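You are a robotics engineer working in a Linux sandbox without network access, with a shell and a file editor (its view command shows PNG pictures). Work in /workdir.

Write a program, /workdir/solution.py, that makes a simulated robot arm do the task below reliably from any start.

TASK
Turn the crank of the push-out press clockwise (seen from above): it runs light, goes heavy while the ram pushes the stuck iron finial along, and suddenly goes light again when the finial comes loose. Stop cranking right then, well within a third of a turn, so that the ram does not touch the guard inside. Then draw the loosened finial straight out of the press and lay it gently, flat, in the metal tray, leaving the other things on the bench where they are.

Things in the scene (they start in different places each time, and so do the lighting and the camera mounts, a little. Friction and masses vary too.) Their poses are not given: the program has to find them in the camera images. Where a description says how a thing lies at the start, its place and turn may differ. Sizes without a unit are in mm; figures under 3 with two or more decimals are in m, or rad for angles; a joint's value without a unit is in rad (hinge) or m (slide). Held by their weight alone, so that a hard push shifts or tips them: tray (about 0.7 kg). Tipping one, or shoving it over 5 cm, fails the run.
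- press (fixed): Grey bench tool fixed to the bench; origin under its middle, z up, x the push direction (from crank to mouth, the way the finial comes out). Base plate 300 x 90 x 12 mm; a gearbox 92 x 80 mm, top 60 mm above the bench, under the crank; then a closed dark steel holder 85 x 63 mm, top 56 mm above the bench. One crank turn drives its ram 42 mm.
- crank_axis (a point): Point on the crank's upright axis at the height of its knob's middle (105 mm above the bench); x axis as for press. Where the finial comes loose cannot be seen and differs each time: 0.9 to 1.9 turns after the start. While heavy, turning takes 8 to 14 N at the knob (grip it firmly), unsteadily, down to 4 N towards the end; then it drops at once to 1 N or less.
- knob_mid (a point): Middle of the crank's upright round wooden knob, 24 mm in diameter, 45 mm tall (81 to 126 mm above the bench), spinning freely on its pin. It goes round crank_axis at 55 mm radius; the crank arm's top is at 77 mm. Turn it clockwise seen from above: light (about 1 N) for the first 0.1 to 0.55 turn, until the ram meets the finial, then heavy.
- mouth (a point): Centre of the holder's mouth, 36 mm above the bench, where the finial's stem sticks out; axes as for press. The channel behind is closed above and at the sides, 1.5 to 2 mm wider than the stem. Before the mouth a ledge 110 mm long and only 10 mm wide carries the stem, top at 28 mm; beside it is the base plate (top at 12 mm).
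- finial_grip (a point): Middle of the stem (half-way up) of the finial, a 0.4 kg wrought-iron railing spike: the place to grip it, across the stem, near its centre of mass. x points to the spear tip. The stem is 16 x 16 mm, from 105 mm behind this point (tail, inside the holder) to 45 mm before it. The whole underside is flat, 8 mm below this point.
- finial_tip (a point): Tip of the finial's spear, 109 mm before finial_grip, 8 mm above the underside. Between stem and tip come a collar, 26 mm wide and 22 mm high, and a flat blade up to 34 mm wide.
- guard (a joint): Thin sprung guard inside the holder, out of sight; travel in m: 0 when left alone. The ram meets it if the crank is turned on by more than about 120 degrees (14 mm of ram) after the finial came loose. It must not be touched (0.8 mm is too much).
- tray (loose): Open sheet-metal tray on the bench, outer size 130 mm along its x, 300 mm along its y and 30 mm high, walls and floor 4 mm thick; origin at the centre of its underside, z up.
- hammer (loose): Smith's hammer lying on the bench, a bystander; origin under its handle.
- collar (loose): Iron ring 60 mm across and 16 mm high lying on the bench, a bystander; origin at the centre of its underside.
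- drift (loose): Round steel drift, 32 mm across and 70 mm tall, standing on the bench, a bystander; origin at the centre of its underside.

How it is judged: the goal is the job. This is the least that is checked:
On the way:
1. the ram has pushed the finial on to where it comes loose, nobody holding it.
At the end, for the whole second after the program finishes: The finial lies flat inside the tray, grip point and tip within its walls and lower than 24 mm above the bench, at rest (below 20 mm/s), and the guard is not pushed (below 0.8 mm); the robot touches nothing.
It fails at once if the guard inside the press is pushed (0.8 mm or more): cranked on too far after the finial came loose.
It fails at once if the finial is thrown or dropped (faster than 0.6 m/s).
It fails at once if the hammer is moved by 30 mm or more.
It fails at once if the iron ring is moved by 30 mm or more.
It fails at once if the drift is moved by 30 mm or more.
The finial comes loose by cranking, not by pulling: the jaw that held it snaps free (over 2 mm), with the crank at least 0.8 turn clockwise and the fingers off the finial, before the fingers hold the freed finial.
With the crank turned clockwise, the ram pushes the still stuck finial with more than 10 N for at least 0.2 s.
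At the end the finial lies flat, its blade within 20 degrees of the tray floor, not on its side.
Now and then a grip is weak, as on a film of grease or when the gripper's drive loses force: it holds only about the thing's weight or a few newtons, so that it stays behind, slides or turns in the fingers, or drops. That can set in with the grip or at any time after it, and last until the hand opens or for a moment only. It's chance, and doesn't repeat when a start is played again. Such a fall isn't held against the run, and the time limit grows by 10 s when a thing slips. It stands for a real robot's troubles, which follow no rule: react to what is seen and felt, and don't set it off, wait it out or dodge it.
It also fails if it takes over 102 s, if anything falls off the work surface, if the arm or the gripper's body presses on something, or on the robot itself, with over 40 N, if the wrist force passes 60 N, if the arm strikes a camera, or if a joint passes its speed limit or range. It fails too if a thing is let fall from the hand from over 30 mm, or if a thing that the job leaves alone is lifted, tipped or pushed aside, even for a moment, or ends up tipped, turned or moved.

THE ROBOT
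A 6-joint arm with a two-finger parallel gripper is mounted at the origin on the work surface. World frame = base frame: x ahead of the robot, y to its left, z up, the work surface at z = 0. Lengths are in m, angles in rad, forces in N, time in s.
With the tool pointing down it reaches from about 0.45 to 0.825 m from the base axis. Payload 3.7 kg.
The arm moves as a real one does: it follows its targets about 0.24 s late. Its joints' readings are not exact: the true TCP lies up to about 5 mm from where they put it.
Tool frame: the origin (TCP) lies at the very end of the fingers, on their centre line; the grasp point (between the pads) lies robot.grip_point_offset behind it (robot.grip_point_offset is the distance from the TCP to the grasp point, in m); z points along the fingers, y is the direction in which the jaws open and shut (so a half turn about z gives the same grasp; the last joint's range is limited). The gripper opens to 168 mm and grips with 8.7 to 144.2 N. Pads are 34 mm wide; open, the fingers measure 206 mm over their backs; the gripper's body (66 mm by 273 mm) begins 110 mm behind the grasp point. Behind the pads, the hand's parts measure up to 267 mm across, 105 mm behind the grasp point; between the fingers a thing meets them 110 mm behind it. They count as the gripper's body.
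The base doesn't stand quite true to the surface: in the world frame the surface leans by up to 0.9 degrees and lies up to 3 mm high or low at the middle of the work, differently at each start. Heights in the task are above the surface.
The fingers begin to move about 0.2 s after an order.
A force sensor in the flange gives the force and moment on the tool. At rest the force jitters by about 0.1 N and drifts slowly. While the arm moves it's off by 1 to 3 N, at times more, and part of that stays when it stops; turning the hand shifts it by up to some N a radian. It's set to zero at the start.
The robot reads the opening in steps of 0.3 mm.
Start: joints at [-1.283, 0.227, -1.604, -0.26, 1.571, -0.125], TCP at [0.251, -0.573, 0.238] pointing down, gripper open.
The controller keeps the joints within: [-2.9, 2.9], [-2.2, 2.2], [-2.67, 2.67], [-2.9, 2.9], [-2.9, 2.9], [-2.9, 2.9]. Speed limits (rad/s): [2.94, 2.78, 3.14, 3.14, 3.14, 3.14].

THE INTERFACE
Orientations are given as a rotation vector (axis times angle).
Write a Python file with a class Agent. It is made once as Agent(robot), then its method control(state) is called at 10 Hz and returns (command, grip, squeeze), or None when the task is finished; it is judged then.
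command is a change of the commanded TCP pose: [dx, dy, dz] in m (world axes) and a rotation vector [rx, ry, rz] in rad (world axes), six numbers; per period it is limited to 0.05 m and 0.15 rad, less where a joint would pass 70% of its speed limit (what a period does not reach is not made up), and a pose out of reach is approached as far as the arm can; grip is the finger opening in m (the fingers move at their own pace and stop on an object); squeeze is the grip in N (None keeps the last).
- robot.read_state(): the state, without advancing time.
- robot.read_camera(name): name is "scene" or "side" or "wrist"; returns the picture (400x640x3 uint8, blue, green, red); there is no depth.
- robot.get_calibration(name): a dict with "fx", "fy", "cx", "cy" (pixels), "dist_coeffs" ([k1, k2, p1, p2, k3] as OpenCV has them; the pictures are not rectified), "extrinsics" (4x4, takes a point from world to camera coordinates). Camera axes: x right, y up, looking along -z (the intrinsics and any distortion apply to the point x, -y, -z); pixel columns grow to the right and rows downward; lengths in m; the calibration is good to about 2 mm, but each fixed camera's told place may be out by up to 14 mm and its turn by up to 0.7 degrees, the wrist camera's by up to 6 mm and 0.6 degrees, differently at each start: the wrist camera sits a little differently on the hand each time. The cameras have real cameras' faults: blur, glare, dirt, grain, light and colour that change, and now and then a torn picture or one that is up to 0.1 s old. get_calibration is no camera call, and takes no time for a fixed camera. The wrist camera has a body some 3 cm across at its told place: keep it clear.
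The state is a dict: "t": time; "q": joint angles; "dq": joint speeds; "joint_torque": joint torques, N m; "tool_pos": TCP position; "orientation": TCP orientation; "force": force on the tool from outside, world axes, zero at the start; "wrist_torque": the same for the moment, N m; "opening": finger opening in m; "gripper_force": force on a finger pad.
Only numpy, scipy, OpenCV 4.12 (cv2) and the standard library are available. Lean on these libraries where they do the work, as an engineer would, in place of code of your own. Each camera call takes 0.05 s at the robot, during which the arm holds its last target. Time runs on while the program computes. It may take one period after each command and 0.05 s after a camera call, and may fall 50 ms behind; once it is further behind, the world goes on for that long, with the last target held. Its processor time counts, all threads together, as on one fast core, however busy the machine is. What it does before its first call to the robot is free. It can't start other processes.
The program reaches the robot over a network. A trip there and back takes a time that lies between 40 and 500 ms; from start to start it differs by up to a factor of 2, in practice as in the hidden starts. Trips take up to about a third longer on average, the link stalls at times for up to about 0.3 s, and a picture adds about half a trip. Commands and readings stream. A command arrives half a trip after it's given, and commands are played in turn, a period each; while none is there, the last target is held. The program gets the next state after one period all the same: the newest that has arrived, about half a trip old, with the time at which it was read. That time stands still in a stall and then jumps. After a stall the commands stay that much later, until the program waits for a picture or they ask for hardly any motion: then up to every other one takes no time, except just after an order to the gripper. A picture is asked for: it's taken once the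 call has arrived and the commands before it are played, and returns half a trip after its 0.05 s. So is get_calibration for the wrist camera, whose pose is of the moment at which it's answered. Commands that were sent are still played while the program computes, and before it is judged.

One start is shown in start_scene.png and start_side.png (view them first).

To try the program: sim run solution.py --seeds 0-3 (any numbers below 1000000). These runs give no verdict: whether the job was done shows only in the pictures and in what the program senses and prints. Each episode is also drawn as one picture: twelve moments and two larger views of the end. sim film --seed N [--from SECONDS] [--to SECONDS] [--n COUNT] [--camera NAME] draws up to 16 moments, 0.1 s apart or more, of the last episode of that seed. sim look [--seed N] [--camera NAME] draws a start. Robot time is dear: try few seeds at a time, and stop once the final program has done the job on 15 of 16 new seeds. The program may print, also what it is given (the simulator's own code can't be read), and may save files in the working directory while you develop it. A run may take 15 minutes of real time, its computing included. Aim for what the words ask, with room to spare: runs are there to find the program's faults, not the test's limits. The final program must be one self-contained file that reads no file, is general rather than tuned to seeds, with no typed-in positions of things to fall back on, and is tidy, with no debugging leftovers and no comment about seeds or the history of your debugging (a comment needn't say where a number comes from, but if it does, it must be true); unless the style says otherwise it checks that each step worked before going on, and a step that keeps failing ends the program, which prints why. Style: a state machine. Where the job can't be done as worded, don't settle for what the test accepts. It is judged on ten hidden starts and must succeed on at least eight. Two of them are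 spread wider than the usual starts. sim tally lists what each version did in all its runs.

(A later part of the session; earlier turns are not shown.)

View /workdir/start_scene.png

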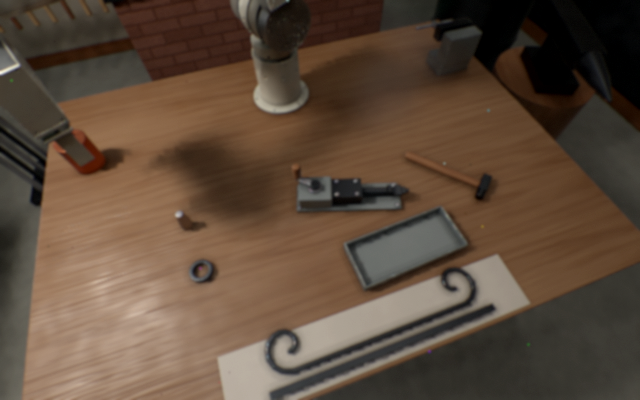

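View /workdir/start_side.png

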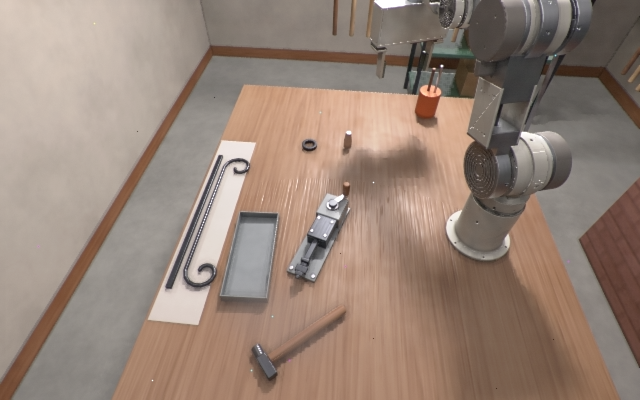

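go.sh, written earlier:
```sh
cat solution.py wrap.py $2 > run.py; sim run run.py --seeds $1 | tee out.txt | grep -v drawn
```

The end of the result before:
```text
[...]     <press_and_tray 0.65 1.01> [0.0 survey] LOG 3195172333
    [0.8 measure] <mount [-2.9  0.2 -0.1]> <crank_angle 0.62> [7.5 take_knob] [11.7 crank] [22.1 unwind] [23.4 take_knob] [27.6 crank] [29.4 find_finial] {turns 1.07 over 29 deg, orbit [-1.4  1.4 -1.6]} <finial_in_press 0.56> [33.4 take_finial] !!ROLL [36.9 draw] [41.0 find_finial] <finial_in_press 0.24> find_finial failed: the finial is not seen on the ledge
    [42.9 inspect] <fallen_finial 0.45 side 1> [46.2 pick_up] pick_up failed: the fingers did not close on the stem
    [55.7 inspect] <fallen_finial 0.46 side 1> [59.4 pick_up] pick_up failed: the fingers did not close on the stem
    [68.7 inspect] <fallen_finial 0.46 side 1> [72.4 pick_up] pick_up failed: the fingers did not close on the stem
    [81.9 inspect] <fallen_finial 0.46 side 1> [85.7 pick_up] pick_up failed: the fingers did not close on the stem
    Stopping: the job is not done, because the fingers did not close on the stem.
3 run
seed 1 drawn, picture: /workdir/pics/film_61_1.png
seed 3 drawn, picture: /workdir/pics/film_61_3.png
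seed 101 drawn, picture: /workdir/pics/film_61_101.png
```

```bash
cd /workdir && cat -n solution.py | sed -n 1,560p
```

```bash
cd /workdir && cat -n solution.py | sed -n 560,1200p
```

```bash
cd /workdir && cat go.sh wrap.py inj.py t11.py t19.py dbg.py ed.py; cat out.txt | tail -120
```

```text
     1	"""Crank a stuck finial out of a push-out press and lay it in the tray.
     2	
     3	The press and the tray are found roughly with the fixed cameras and exactly with the wrist
     4	camera, by fitting edge models. Cranking, drawing and setting down go by force. The steps are
     5	the states of class Agent. Units are m, rad, N and s; the edge models are written in mm.
     6	"""
     7	from collections import Counter, deque
     8	from copy import copy
     9	from itertools import product
    10	
    11	import cv2
    12	import numpy as np
    13	from scipy.optimize import least_squares
    14	from scipy.spatial.transform import Rotation
    15	
    16	cv2.setNumThreads(1)
    17	
    18	MM = 0.001
    19	TURN = 2 * np.pi
    20	UP = np.array([0.0, 0.0, 1.0])
    21	
    22	
    23	# ----------------------------------------------------------------------------- geometry
    24	
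    25	def pose(position=(0, 0, 0), yaw=0.0, pitch=0.0):
    26	    """4x4 pose; a positive pitch points its x axis downwards."""
    27	    T = np.eye(4)
    28	    T[:3, :3] = cv2.Rodrigues(yaw * UP)[0] @ cv2.Rodrigues(np.array([0.0, pitch, 0.0]))[0]
    29	    T[:3, 3] = position
    30	    return T
    31	
    32	
    33	def twist(v):
    34	    """4x4 pose from a shift and a rotation vector."""
    35	    T = np.eye(4)
    36	    T[:3, :3] = cv2.Rodrigues(np.array(v[3:6], float))[0]
    37	    T[:3, 3] = v[:3]
    38	    return T
    39	
    40	
    41	def apply(T, points):
    42	    return np.asarray(points) @ T[:3, :3].T + T[:3, 3]
    43	
    44	
    45	def local(T, points):
    46	    return (np.asarray(points) - T[:3, 3]) @ T[:3, :3]
    47	
    48	
    49	def yaw_of(T):
    50	    return np.arctan2(T[1, 0], T[0, 0])
    51	
    52	
    53	def wrap(angle):
    54	    return (angle + np.pi) % TURN - np.pi
    55	
    56	
    57	def heading(angle):
    58	    return np.array([np.cos(angle), np.sin(angle), 0.0])
    59	
    60	
    61	def span(half, step):
    62	    n = int(round(half / step))
    63	    return np.arange(-n, n + 1) * step
    64	
    65	
    66	def grid(xs, ys, zs=(0.0,)):
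    67	    return np.array(np.meshgrid(xs, ys, zs)).reshape(3, -1).T
    68	
    69	
    70	def hidden(points, eye, boxes):
    71	    """Which points have one of the boxes (n x 2 corners x 3) between them and the eye."""
    72	    ray = eye - points
    73	    ray[np.abs(ray) < 1e-9] = 1e-9
    74	    t = (boxes[:, :, None, :] - points) / ray
    75	    enter, leave = t.min(1).max(-1), t.max(1).min(-1)
    76	    return ((enter < leave) & (leave > 0) & (enter < 1)).any(0)
    77	
    78	
    79	# ------------------------------------------------------------------------------- models
    80	
    81	class Model:
    82	    """A thing as points on its edges with their directions, and the boxes it is made of."""
    83	
    84	    def __init__(self, step):
    85	        self.step = step
    86	        self.points, self.along = np.zeros((0, 3)), np.zeros((0, 3))
    87	        self.solids = np.zeros((0, 2, 3))
    88	
    89	    def _add(self, points, along):
    90	        self.points = np.vstack([self.points, points * MM])
    91	        self.along = np.vstack([self.along, np.broadcast_to(along, points.shape)])
    92	        return self
    93	
    94	    def line(self, *corners, step=None):
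    95	        for a, b in zip(np.array(corners[:-1], float), np.array(corners[1:], float)):
    96	            length = np.linalg.norm(b - a)
    97	            n = max(1, round(length / (step or self.step)))
    98	            self._add(a + np.outer((np.arange(n) + 0.5) / n, b - a), (b - a) / length)
    99	        return self
   100	
   101	    def rectangle(self, x0, x1, y, z):
   102	        return self.line((x0, -y, z), (x1, -y, z), (x1, y, z), (x0, y, z), (x0, -y, z))
   103	
   104	    def circle(self, x, y, z, radius):
   105	        a = np.linspace(0, TURN, max(12, round(TURN * radius / self.step)), endpoint=False)
   106	        return self._add(np.c_[x + radius * np.cos(a), y + radius * np.sin(a), z + 0 * a],
   107	                         np.c_[-np.sin(a), np.cos(a), 0 * a])
   108	
   109	    def solid(self, x0, x1, y0, y1, z0, z1):
   110	        box = np.array([[x0, y0, z0], [x1, y1, z1]]) + [[0.2], [-0.2]]
   111	        self.solids = np.vstack([self.solids, box[None] * MM])
   112	        return self
   113	
   114	    def block(self, x0, x1, y, z0, z1):
   115	        return self.rectangle(x0, x1, y, z1).solid(x0, x1, -y, y, z0, z1)
   116	
   117	    def heights(self, T, points, margin=0.0):
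   118	        """World height of the thing's top at each point, and of its base where it is not."""
   119	        p = local(T, points)[None, :, :2]
   120	        over = ((p > self.solids[:, :1, :2] - margin) & (p < self.solids[:, 1:, :2] + margin)).all(-1)
   121	        return T[2, 3] + (over * self.solids[:, 1:, 2]).max(0)
   122	
   123	
   124	CRANK_X, MOUTH_X = -0.0967, 0.034         # along the press, from its middle
   125	CRANK_RADIUS, KNOB_TOP = 0.055, 0.126
   126	STEM_HEIGHT = 0.036                       # of the stem's middle in the press
   127	STEM_HALF, TAIL, TIP = 0.008, 0.105, 0.109
   128	BLADE_X, BLADE_OVERHANG = 0.08, 0.009     # the widest part's place, and how far it juts beyond the stem
   129	WEIGHT = 4.0                              # of the finial
   130	TRAY_FLOOR = 0.004
   131	TRAY_INSIDE = np.array([0.146, 0.061])    # half length and half width
   132	FULLY_OPEN = 0.168
   133	BODY_HALF = np.array([0.033, 0.137])      # of the gripper's body, along the tool's x and y
   134	
   135	
   136	def press_model():
   137	    m = Model(5).block(-150, 150, 45, 0, 12).block(-142.5, -51, 39.5, 12, 60).block(-51, 34, 31.5, 12, 56)
   138	    for s in (-1, 1):
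   139	        m.circle(-36.4, 22.2 * s, 60, 5).circle(19.1, 22.2 * s, 60, 5).circle(138, 35.2 * s, 18, 6)
   140	        m.solid(134, 142, 35.2 * s - 4, 35.2 * s + 4, 12, 18)
   141	    return m.circle(-96.7, 0, 78, 13.7).solid(-107, -87, -10, 10, 60, 78).solid(34, 146, -5, 5, 12, 28)
   142	
   143	
   144	def crank_model():
   145	    """Origin on the bench under the crank's axis, x towards the knob."""
   146	    m = Model(3).circle(55, 0, 126, 11.5).solid(46, 64, -9, 9, 81, 126)
   147	    return m.line((15, 8, 77), (55, 8, 77)).line((15, -8, 77), (55, -8, 77))
   148	
   149	
   150	def tray_model():
   151	    """x runs along the tray's long side here."""
   152	    m = Model(10).rectangle(-150, 150, 65, 30).rectangle(-146, 146, 61, 30).solid(-150, 150, -65, 65, 0, 4)
   153	    for s in (-1, 1):
   154	        m.solid(-150, 150, 63 * s - 2, 63 * s + 2, 0, 30).solid(148 * s - 2, 148 * s + 2, -65, 65, 0, 30)
   155	    return m
   156	
   157	
   158	def finial_model():
   159	    """Origin at the grip point. The head has most of the points, as it tells the finial from other bars."""
   160	    m = Model(2.5).solid(-105, 67, -7.5, 7.5, -8, 8).block(45.5, 54.5, 12.5, -8, 14).solid(67, 87, -17, 17, -8, 5.5)
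   161	    for s in (-1, 1):
   162	        m.line((-105, 7.5 * s, 8), (45, 7.5 * s, 8), step=6)
   163	        blade = (67, 8), (67, 17), (87, 17), (87, 11), (99, 11), (99, 5), (109, 5), (109, 0)
   164	        m.line(*[(x, y * s, 5.5) for x, y in blade])
   165	    return m.line((-105, -7.5, 8), (-105, 7.5, 8))
   166	
   167	
   168	def finial_on_side_model(side):
   169	    """The finial standing on its blade's edge, with its top facing along y times side."""
   170	    m = Model(1.5).solid(-105, 45, -7.5, 7.5, -8, 8)
   171	    for x0, x1, under, top, z in ((45.5, 54.5, -7.5, 13, 12.5), (67, 87, -2.5, 5.5, 17), (87, 109, -1.5, 4, 8)):
   172	        for x in (x0, x1):
   173	            m.line((x, under * side, z), (x, top * side, z))
   174	        for y in (under, top):
   175	            m.line((x0, y * side, z), (x1, y * side, z), step=3)
   176	    for y in (-7.5, 7.5):
   177	        m.line((-105, y, 8), (45, y, 8), step=8)
   178	    return m.line((-105, -7.5, 8), (-105, 7.5, 8))
   179	
   180	
   181	def fingers_model():
   182	    """Outline of the fully open fingers as the wrist camera sees them, in the tool frame."""
   183	    m = Model(2)
   184	    for s in (-1, 1):
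   185	        pad = (15.1, 94, 0), (15.1, 84.5, 0), (-1.5, 91.1, 0), (-15.1, 84.5, 0), (-15.1, 84.5, -40)
   186	        back = (16.7, 94, 0), (16.7, 102.6, 0), (16.7, 104, -40)
   187	        for corners in (pad, back):
   188	            m.line(*[(x, y * s, z) for x, y, z in corners])
   189	    return m
   190	
   191	
   192	PRESS, CRANK, TRAY, FINIAL, FINGERS = press_model(), crank_model(), tray_model(), finial_model(), fingers_model()
   193	FINIAL_LYING = {0: FINIAL, 1: finial_on_side_model(1), -1: finial_on_side_model(-1)}      # flat or on a side
   194	
   195	
   196	def hand_solids(opening):
   197	    """Boxes round the gripper's body and fingers, in the tool frame."""
   198	    near, far = opening / 2 - 0.002, opening / 2 + 0.023
   199	    return np.array([[[-0.036, -0.150, -0.200], [0.036, 0.150, -0.118]],
   200	                     [[-0.020, near, -0.120], [0.020, far, 0.002]],
   201	                     [[-0.020, -far, -0.120], [0.020, -near, 0.002]]])
   202	
   203	
   204	# ------------------------------------------------------------------------------- vision
   205	
   206	def sample(image, uv):
   207	    return cv2.remap(image, uv.astype(np.float32), None, cv2.INTER_LINEAR)
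   208	
   209	
   210	class View:
   211	    """A picture with its camera, and for the wrist camera the hand that is in the way."""
   212	
   213	    def __init__(self, image, calibration, tool=None, opening=0.0):
   214	        self.image, self.calibration = image, calibration
   215	        self.tool, self.opening = tool, opening
   216	        self.told = np.diag([1.0, -1.0, -1.0, 1.0]) @ calibration["extrinsics"]
   217	        self.to_camera = self.told
   218	        self.light = cv2.GaussianBlur(image.astype(np.float32) + 15, (0, 0), 0.7)
   219	        gx = cv2.Sobel(self.light, -1, 1, 0, scale=0.125) / self.light
   220	        gy = cv2.Sobel(self.light, -1, 0, 1, scale=0.125) / self.light
   221	        xx, xy, yy = (cv2.transform(p, np.full((1, 3), 1 / 3)) for p in (gx * gx, gx * gy, gy * gy))
   222	        # Edge normals at double their angle, so that light-dark and dark-light count alike.
   223	        self.edges = cv2.merge([xx - yy, 2 * xy]) / (xx + yy + 0.05 ** 2)[..., None]
   224	        self.blurred = {}
   225	
   226	    def mount(self, error):
   227	        """Correct the wrist camera's told pose by a shift and a turn about the TCP."""
   228	        self.to_camera = self.told @ self.tool @ twist(error) @ np.linalg.inv(self.tool)
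   229	
   230	    @property
   231	    def eye(self):
   232	        return local(self.to_camera, np.zeros(3))
   233	
   234	    def project(self, points):
   235	        # Written out because cv2.projectPoints is too slow for whole grids of poses.
   236	        c = self.calibration
   237	        k1, k2, p1, p2, k3 = c["dist_coeffs"]
   238	        q = apply(self.to_camera, points)
   239	        depth = np.maximum(q[..., 2], 0.01)
   240	        x, y = np.clip(q[..., 0] / depth, -1.2, 1.2), np.clip(q[..., 1] / depth, -0.8, 0.8)
   241	        r2 = x * x + y * y
   242	        radial = 1 + r2 * (k1 + r2 * (k2 + r2 * k3))
   243	        u = x * radial + 2 * p1 * x * y + p2 * (r2 + 2 * x * x)
   244	        v = y * radial + 2 * p2 * x * y + p1 * (r2 + 2 * y * y)
   245	        return np.stack([c["fx"] * u + c["cx"], c["fy"] * v + c["cy"]], -1)
   246	
   247	    def outline(self, model, T, behind=()):
   248	        """The model's visible edge points at pose T, and their normals in the picture.
   249	
   250	        behind lists the (model, pose) of other things that may hide it.
   251	        """
   252	        world = apply(T, model.points)
   253	        uv = self.project(world)
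   254	        seen = ((uv > 4) & (uv < np.array(self.image.shape[1::-1]) - 5)).all(-1)
   255	        screens = [(thing.solids, place) for thing, place in ((model, T), *behind)]
   256	        if self.tool is not None and model is not FINGERS:
   257	            screens.append((hand_solids(self.opening), self.tool))
   258	        for boxes, place in screens:
   259	            seen &= ~hidden(local(place, world), local(place, self.eye), boxes)
   260	        d = self.project(world[seen] + MM * model.along[seen] @ T[:3, :3].T) - uv[seen]
   261	        d /= np.linalg.norm(d, axis=1, keepdims=True) + 1e-9
   262	        return model.points[seen], np.c_[-d[:, 1], d[:, 0]]
   263	
   264	    def scores(self, model, T, shifts, blur, behind=(), needed=0.5):
   265	        """How well the picture's edges match the model at T moved by each shift (at most 1).
   266	
   267	        The score falls off if less than the needed share of the model is in sight.
   268	        """
   269	        points, normals = self.outline(model, T, behind)
   270	        if len(points) < 8:
   271	            return np.zeros(len(shifts))
   272	        if blur not in self.blurred:
   273	            self.blurred[blur] = cv2.GaussianBlur(self.edges, (0, 0), blur)
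   274	        uv = self.project(apply(T, points) + shifts[:, None])
   275	        wanted = np.c_[normals[:, 0] ** 2 - normals[:, 1] ** 2, 2 * normals[:, 0] * normals[:, 1]]
   276	        total = sample(self.blurred[blur], uv).reshape(len(shifts), -1) @ wanted.ravel()
   277	        return total / max(len(points), needed * len(model.points))
   278	
   279	    def without(self, things):
   280	        """A copy of the view in which the edges of these (model, pose) are blanked."""
   281	        view = copy(self)
   282	        view.edges, view.blurred = self.edges.copy(), {}
   283	        for model, T in things:
   284	            points, normals = self.outline(model, T)
   285	            for uv, half in zip(self.project(apply(T, points)), normals[:, ::-1] * (1, -1) * model.step / 2):
   286	                cv2.line(view.edges, np.int32(np.round(uv - half)), np.int32(np.round(uv + half)), 0, 5)
   287	        return view
   288	
   289	    def snap(self, uv, normals, reach):
   290	        """The strongest edge within reach pixels along each normal, and whether there is one."""
   291	        offsets = span(reach + 1.0, 0.5)
   292	        profile = sample(self.light, uv[:, None] + offsets[:, None] * normals[:, None])
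   293	        slope = np.linalg.norm(profile[:, 2:] - profile[:, :-2], axis=2)
   294	        slope /= np.linalg.norm(profile.mean(1), axis=1, keepdims=True) + 1
   295	        offsets, inner = offsets[2:-2], slope[:, 1:-1]
   296	        peaks = np.where((inner >= slope[:, :-2]) & (inner >= slope[:, 2:]), inner, 0)
   297	        best = (np.sqrt(peaks) * np.exp(-0.5 * (offsets / reach) ** 2)).argmax(1)
   298	        rows = np.arange(len(uv))
   299	        a, b, c = (slope[rows, best + k] for k in range(3))
   300	        offset = offsets[best] + 0.25 * (a - c) / np.minimum(a - 2 * b + c, -1e-6)
   301	        return uv + offset[:, None] * normals, peaks[rows, best] > 0.025
   302	
   303	
   304	def first(pair):
   305	    return pair[0]
   306	
   307	
   308	def match(views, model, poses, shifts, blur, behind=(), needed=0.5):
   309	    """Best (score, pose) among the poses, each moved by each of the shifts."""
   310	    found = []
   311	    for T in poses:
   312	        scores = np.mean([view.scores(model, T, shifts, blur, behind, needed) for view in views], 0)
   313	        found.append((scores.max(), pose(shifts[scores.argmax()]) @ T))
   314	    return max(found, key=first)
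   315	
   316	
   317	def search(views, model, T, reach, step, turn, turn_step, blur):
   318	    """Best (score, pose) on a level grid of places and turns about T."""
   319	    poses = [T @ pose(yaw=angle) for angle in span(turn, turn_step)]
   320	    return match(views, model, poses, grid(span(reach, step), span(reach, step)), blur)
   321	
   322	
   323	MOUNT_SPREAD = np.array([0.001, 0.001, 0.0005, 0.005, 0.005, 0.005])
   324	
   325	
   326	def fit(views, model, starts, spread, mount=None, behind=()):
   327	    """Fit a pose to the edges in all views, starting from one pose per view.
   328	
   329	    spread says how far each of the pose's six freedoms may stray from the first start. If a mount
   330	    is given, the camera's mounting error is refined as well. Returns the share of edge points that
   331	    lie on an edge of the picture, the pose and the mounting error.
   332	    """
   333	    origin = starts[0]
   334	    scale = np.array(spread) if mount is None else np.r_[spread, MOUNT_SPREAD]
   335	    x = np.zeros(len(scale))
   336	
   337	    def misses(x):
   338	        values = x * scale
   339	        T = origin @ twist(values[:6])
   340	        result = []
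   341	        for view, (points, normals, targets) in zip(views, matches):
   342	            if mount is not None:
   343	                view.mount(mount + values[6:])
   344	            result.append(((view.project(apply(T, points)) - targets) * normals).sum(1))
   345	        return np.concatenate(result)
   346	
   347	    def cost(x):
   348	        # Neighbouring edge points err together, so all of them count as about 100 measurements.
   349	        r = misses(x)
   350	        return np.r_[r / (1 + (3 * r / reach) ** 2) ** 0.25 * np.sqrt(100 / total), 0.5 * x]
   351	
   352	    for reach in (3.5, 2.5, 1.5):
   353	        matches, total = [], 0
   354	        for view, T in zip(views, starts):
   355	            points, normals = view.outline(model, T, behind)
   356	            if len(points) < 8:
   357	                return 0.0, origin, mount
   358	            targets, good = view.snap(view.project(apply(T, points)), normals, reach)
   359	            matches.append((points[good], normals[good], targets[good]))
   360	            total += len(points)
   361	        x = least_squares(cost, x, method="lm", ftol=1e-4, max_nfev=200).x
   362	        share = np.sum(np.abs(misses(x)) < 1.0) / total
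   363	        starts = [origin @ twist((x * scale)[:6])] * len(views)
   364	    return share, starts[0], None if mount is None else mount + (x * scale)[6:]
   365	
   366	
   367	CELL = 0.006
   368	BENCH_X, BENCH_Y = np.meshgrid(np.arange(0.15, 1.0, CELL), np.arange(-0.65, 0.65, CELL))
   369	
   370	
   371	def greyness(view):
   372	    """The bench seen from above: 0 where it has the colour of the wood, 1 where it is grey."""
   373	    uv = view.project(np.dstack([BENCH_X, BENCH_Y, np.full_like(BENCH_X, 0.02)]))
   374	    b, _, r = cv2.split(sample(cv2.GaussianBlur(view.image, (0, 0), 1.0), uv).astype(np.float32))
   375	    warmth = (r - b + 1) / (r + b + 4)
   376	    return np.clip(1 - warmth / max(np.median(warmth), 0.02), 0, 1)
   377	
   378	
   379	def grey_rectangles(grey, length, width, count):
   380	    """(contrast, pose) of the best few grey rectangles of this size with wood round them."""
   381	    x, y = np.meshgrid(span(0.19, CELL), span(0.19, CELL))
   382	    angles = np.arange(0, np.pi, np.pi / 30)
   383	    response = []
   384	    for a in angles:
   385	        outside = np.maximum(np.abs(x * np.cos(a) + y * np.sin(a)) - length / 2,
   386	                             np.abs(y * np.cos(a) - x * np.sin(a)) - width / 2)
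   387	        inside, rim = outside < 0, (outside > 0.004) & (outside < 0.03)
   388	        response.append(cv2.filter2D(grey, -1, np.float32(inside / inside.sum() - rim / rim.sum())))
   389	    response = np.array(response)
   390	    best, reach = response.max(0), np.hypot(BENCH_X, BENCH_Y)
   391	    best[(reach < 0.35) | (reach > 0.85)] = -1
   392	    found = []
   393	    for _ in range(count):
   394	        row, column = np.unravel_index(best.argmax(), best.shape)
   395	        place = BENCH_X[row, column], BENCH_Y[row, column], 0
   396	        found.append((best[row, column], pose(place, angles[response[:, row, column].argmax()])))
   397	        best[np.hypot(BENCH_X - place[0], BENCH_Y - place[1]) < 0.09] = -1
   398	    return found
   399	
   400	
   401	def find_press_and_tray(views):
   402	    """Rough (score, pose) of the press and of the tray, placed as the first of the fixed cameras sees them."""
   403	    grey = np.mean([greyness(view) for view in views], 0)
   404	
   405	    def candidates(model, width, turns):
   406	        result = []
   407	        for (contrast, T), turn in product(grey_rectangles(grey, 0.3, width, 3), turns):
   408	            found = [search([v], model, T @ pose(yaw=turn), 0.028, 0.004, 0.08, 0.04, 1.0) for v in views]
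   409	            result.append((0.5 * contrast + np.mean([score for score, _ in found]), found[0][1]))
   410	        return result
   411	
   412	    pairs = product(candidates(PRESS, 0.10, (0, np.pi)), candidates(TRAY, 0.135, (0,)))
   413	    apart = [(p, t) for p, t in pairs if np.linalg.norm(p[1][:2, 3] - t[1][:2, 3]) > 0.1]
   414	    return max(apart, key=lambda pair: pair[0][0] + pair[1][0])
   415	
   416	
   417	def find_mount(views):
   418	    """The wrist camera's mounting error, from where the open fingers appear; None if they are not seen."""
   419	    shifts = grid(span(0.01, MM), span(0.01, MM), span(0.01, 2 * MM))
   420	    found = []
   421	    for view in views:
   422	        view.mount(np.zeros(6))
   423	        _, T = match([view], FINGERS, [view.tool], shifts, 1.0)
   424	        share, T, _ = fit([view], FINGERS, [T], [0.005] * 6)
   425	        if share > 0.5:
   426	            found.append(local(view.tool, T[:3, 3]))
   427	    return np.r_[np.mean(found, 0), np.zeros(3)] if found else None
   428	
   429	
   430	def find_crank_angle(view, axis):
   431	    """(score, world angle) of the crank arm, whose axis stands at this point of the bench."""
   432	    still = np.zeros((1, 3))
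   433	    _, T = match([view], CRANK, [pose(axis, a) for a in span(np.pi, np.pi / 60)], still, 1.5)
   434	    nearby = grid(span(2 * MM, MM), span(2 * MM, MM))
   435	    score, T = match([view], CRANK, [T @ pose(yaw=a) for a in span(0.06, 0.015)], nearby, 0.8)
   436	    knob = apply(T, (CRANK_RADIUS, 0, 0)) - axis
   437	    return score, np.arctan2(knob[1], knob[0])
   438	
   439	
   440	def find_finial_in_press(view, press):
   441	    """(score, pose) of the finial on the ledge, where it can lie a little askew or be tipped over the end."""
   442	    skews = span(0.075, 0.015)
   443	    poses = [press @ pose((MOUTH_X, 0, STEM_HEIGHT), skew) @ pose((out, 0, 0))
   444	             for skew in skews for out in np.arange(0.03, 0.13, 0.03)]
   445	    poses += [press @ pose((0.148, 0, 0.038), skew, pitch=0.29) for skew in skews]
   446	    shifts = grid(span(0.015, MM), span(2 * MM, MM)) @ press[:3, :3].T
   447	    return match([view], FINIAL, poses, shifts, 0.8, [(PRESS, press)])
   448	
   449	
   450	def find_held_finial(view, expected, side):
   451	    """(score, pose) of the finial between the jaws, where it may have slid or swung from the expected pose."""
   452	    poses = [expected @ pose(pitch=pitch) for pitch in span(0.42, 0.06)]
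   453	    shifts = grid(np.arange(-0.036, 0.02, MM), span(MM, MM), span(0.003, 0.003)) @ expected[:3, :3].T
   454	    return match([view], FINIAL_LYING[side], poses, shifts, 0.8)
   455	
   456	
   457	def find_fallen_finial(views, near, press, tray, reach, swing):
   458	    """(score, pose, side) of the finial lying in any way within this reach and swing of the pose near."""
   459	    bare, bench = views[0].without([(PRESS, press), (TRAY, tray)]), press[2, 3]
   460	    shifts = grid(span(reach, 0.005), span(reach, 0.005))
   461	    eye, found = views[0].eye, []
   462	    for side, model in FINIAL_LYING.items():
   463	        starts = [pose((*near[:2, 3], bench + height), yaw_of(near) + turn)
   464	                  for height in ((0.018,) if side else (0.012, 0.032)) for turn in span(swing, 0.09)]
   465	        guesses = [match([bare], model, [T], shifts, 2.5, needed=0.85) for T in starts]
   466	        for _, guess in sorted(guesses, key=first)[-3 if side else -6:]:
   467	            ray = guess[:3, 3] - eye
   468	            places = [eye + ray * (bench + z - eye[2]) / ray[2] for z in np.arange(0.006, 0.05, 0.008)]
   469	            poses = [pose(place, yaw_of(guess), pitch) for place in places for pitch in span(0.3, 0.1)]
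   470	            _, T = match(views, model, poses, grid(span(0.006, 0.003), span(0.006, 0.003)), 1.5, needed=0.85)
   471	            _, T = search(views, model, T, 0.004, MM, 0.06, 0.015, 0.8)
   472	            _, T, _ = fit(views, model, [T] * len(views), [0.004, 0.004, 0.005, 0.05, 0.08, 0.03])
   473	            found.append((*match(views, model, [T], np.zeros((1, 3)), 0.8, needed=0.85), side))
   474	    return max(found, key=first)
   475	
   476	
   477	# ------------------------------------------------------------------------------- motion
   478	
   479	PERIOD = 0.1
   480	WRIST_RANGE = 2.65        # usable turn of the last joint to either side
   481	
   482	
   483	def neutral_yaw(position):
   484	    """Hand yaw at which the last joint is near the middle of its range."""
   485	    return np.arctan2(position[1], position[0]) - 0.17
   486	
   487	
   488	def reachable_yaw(yaw, position):
   489	    """The hand yaw nearest to this direction that the wrist can take at this place."""
   490	    neutral = neutral_yaw(position)
   491	    return neutral + np.clip(wrap(yaw - neutral), -WRIST_RANGE, WRIST_RANGE)
   492	
   493	
   494	def grasp_yaw(T):
   495	    """Hand yaw that puts the jaws across T's x axis, with the camera on its +x side if the wrist can."""
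   496	    neutral = neutral_yaw(T[:3, 3])
   497	    turn = wrap(yaw_of(T) - neutral)
   498	    return neutral + (turn if abs(turn) < WRIST_RANGE else turn - np.sign(turn) * np.pi)
   499	
   500	
   501	class StepFailed(Exception):
   502	    """A step did not work; retry names the state to go on from if not the same one, or is "stop"."""
   503	
   504	    def __init__(self, why, retry=None):
   505	        super().__init__(why)
   506	        self.retry = retry
   507	
   508	
   509	class Arm:
   510	    """Keeps the commanded pose (always pointing down) and grip. Motions are generators of commands."""
   511	
   512	    def __init__(self, robot):
   513	        self.robot = robot
   514	        self.state = None
   515	        self.recent = deque(maxlen=3)
   516	        self.opening, self.squeeze = FULLY_OPEN, 20.0
   517	        self.mount = np.zeros(6)
   518	        self.free_readings = []
   519	
   520	    def update(self, state):
   521	        if self.state is None:
   522	            self.target = np.array(state["tool_pos"])
   523	            self.orientation = Rotation.from_rotvec(state["orientation"])
   524	            self.yaw = yaw_of(self.orientation.as_matrix())
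   525	        self.fresh = self.state is None or state["t"] > self.state["t"]
   526	        if self.fresh:
   527	            self.state = state
   528	            self.recent.append(state)
   529	
   530	    @property
   531	    def position(self):
   532	        return np.array(self.state["tool_pos"])
   533	
   534	    @property
   535	    def tool(self):
   536	        return twist(np.r_[self.position, self.state["orientation"]])
   537	
   538	    def tare(self):
   539	        """Zero the force with the hand empty and still, and learn the offset that turns with the hand."""
   540	        self.zero, self.zero_turn = np.mean([s["force"] for s in self.recent], 0), np.exp(1j * yaw_of(self.tool))
   541	        self.free_readings.append((self.zero_turn, 1, complex(*self.zero[:2])))
   542	        readings = np.array(self.free_readings)
   543	        self.turning_offset = np.linalg.lstsq(readings[:, :2], readings[:, 2], rcond=0.05)[0][0]
   544	
   545	    @property
   546	    def force(self):
   547	        shift = self.turning_offset * (np.exp(1j * yaw_of(self.tool)) - self.zero_turn)
   548	        return self.state["force"] - self.zero - [shift.real, shift.imag, 0]
   549	
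   550	    def step(self, target=None, yaw=None):
   551	        target = self.target if target is None else np.array(target)
   552	        self.yaw = self.yaw if yaw is None else yaw
   553	        orientation = Rotation.from_euler("xz", [np.pi, self.yaw])
   554	        command = np.r_[target - self.target, (orientation * self.orientation.inv()).as_rotvec()]
   555	        self.target, self.orientation = target, orientation
   556	        return command, self.opening, self.squeeze
   557	
   558	    def wait(self, seconds):
   559	        for _ in range(round(seconds / PERIOD)):
   560	            yield self.step()
```

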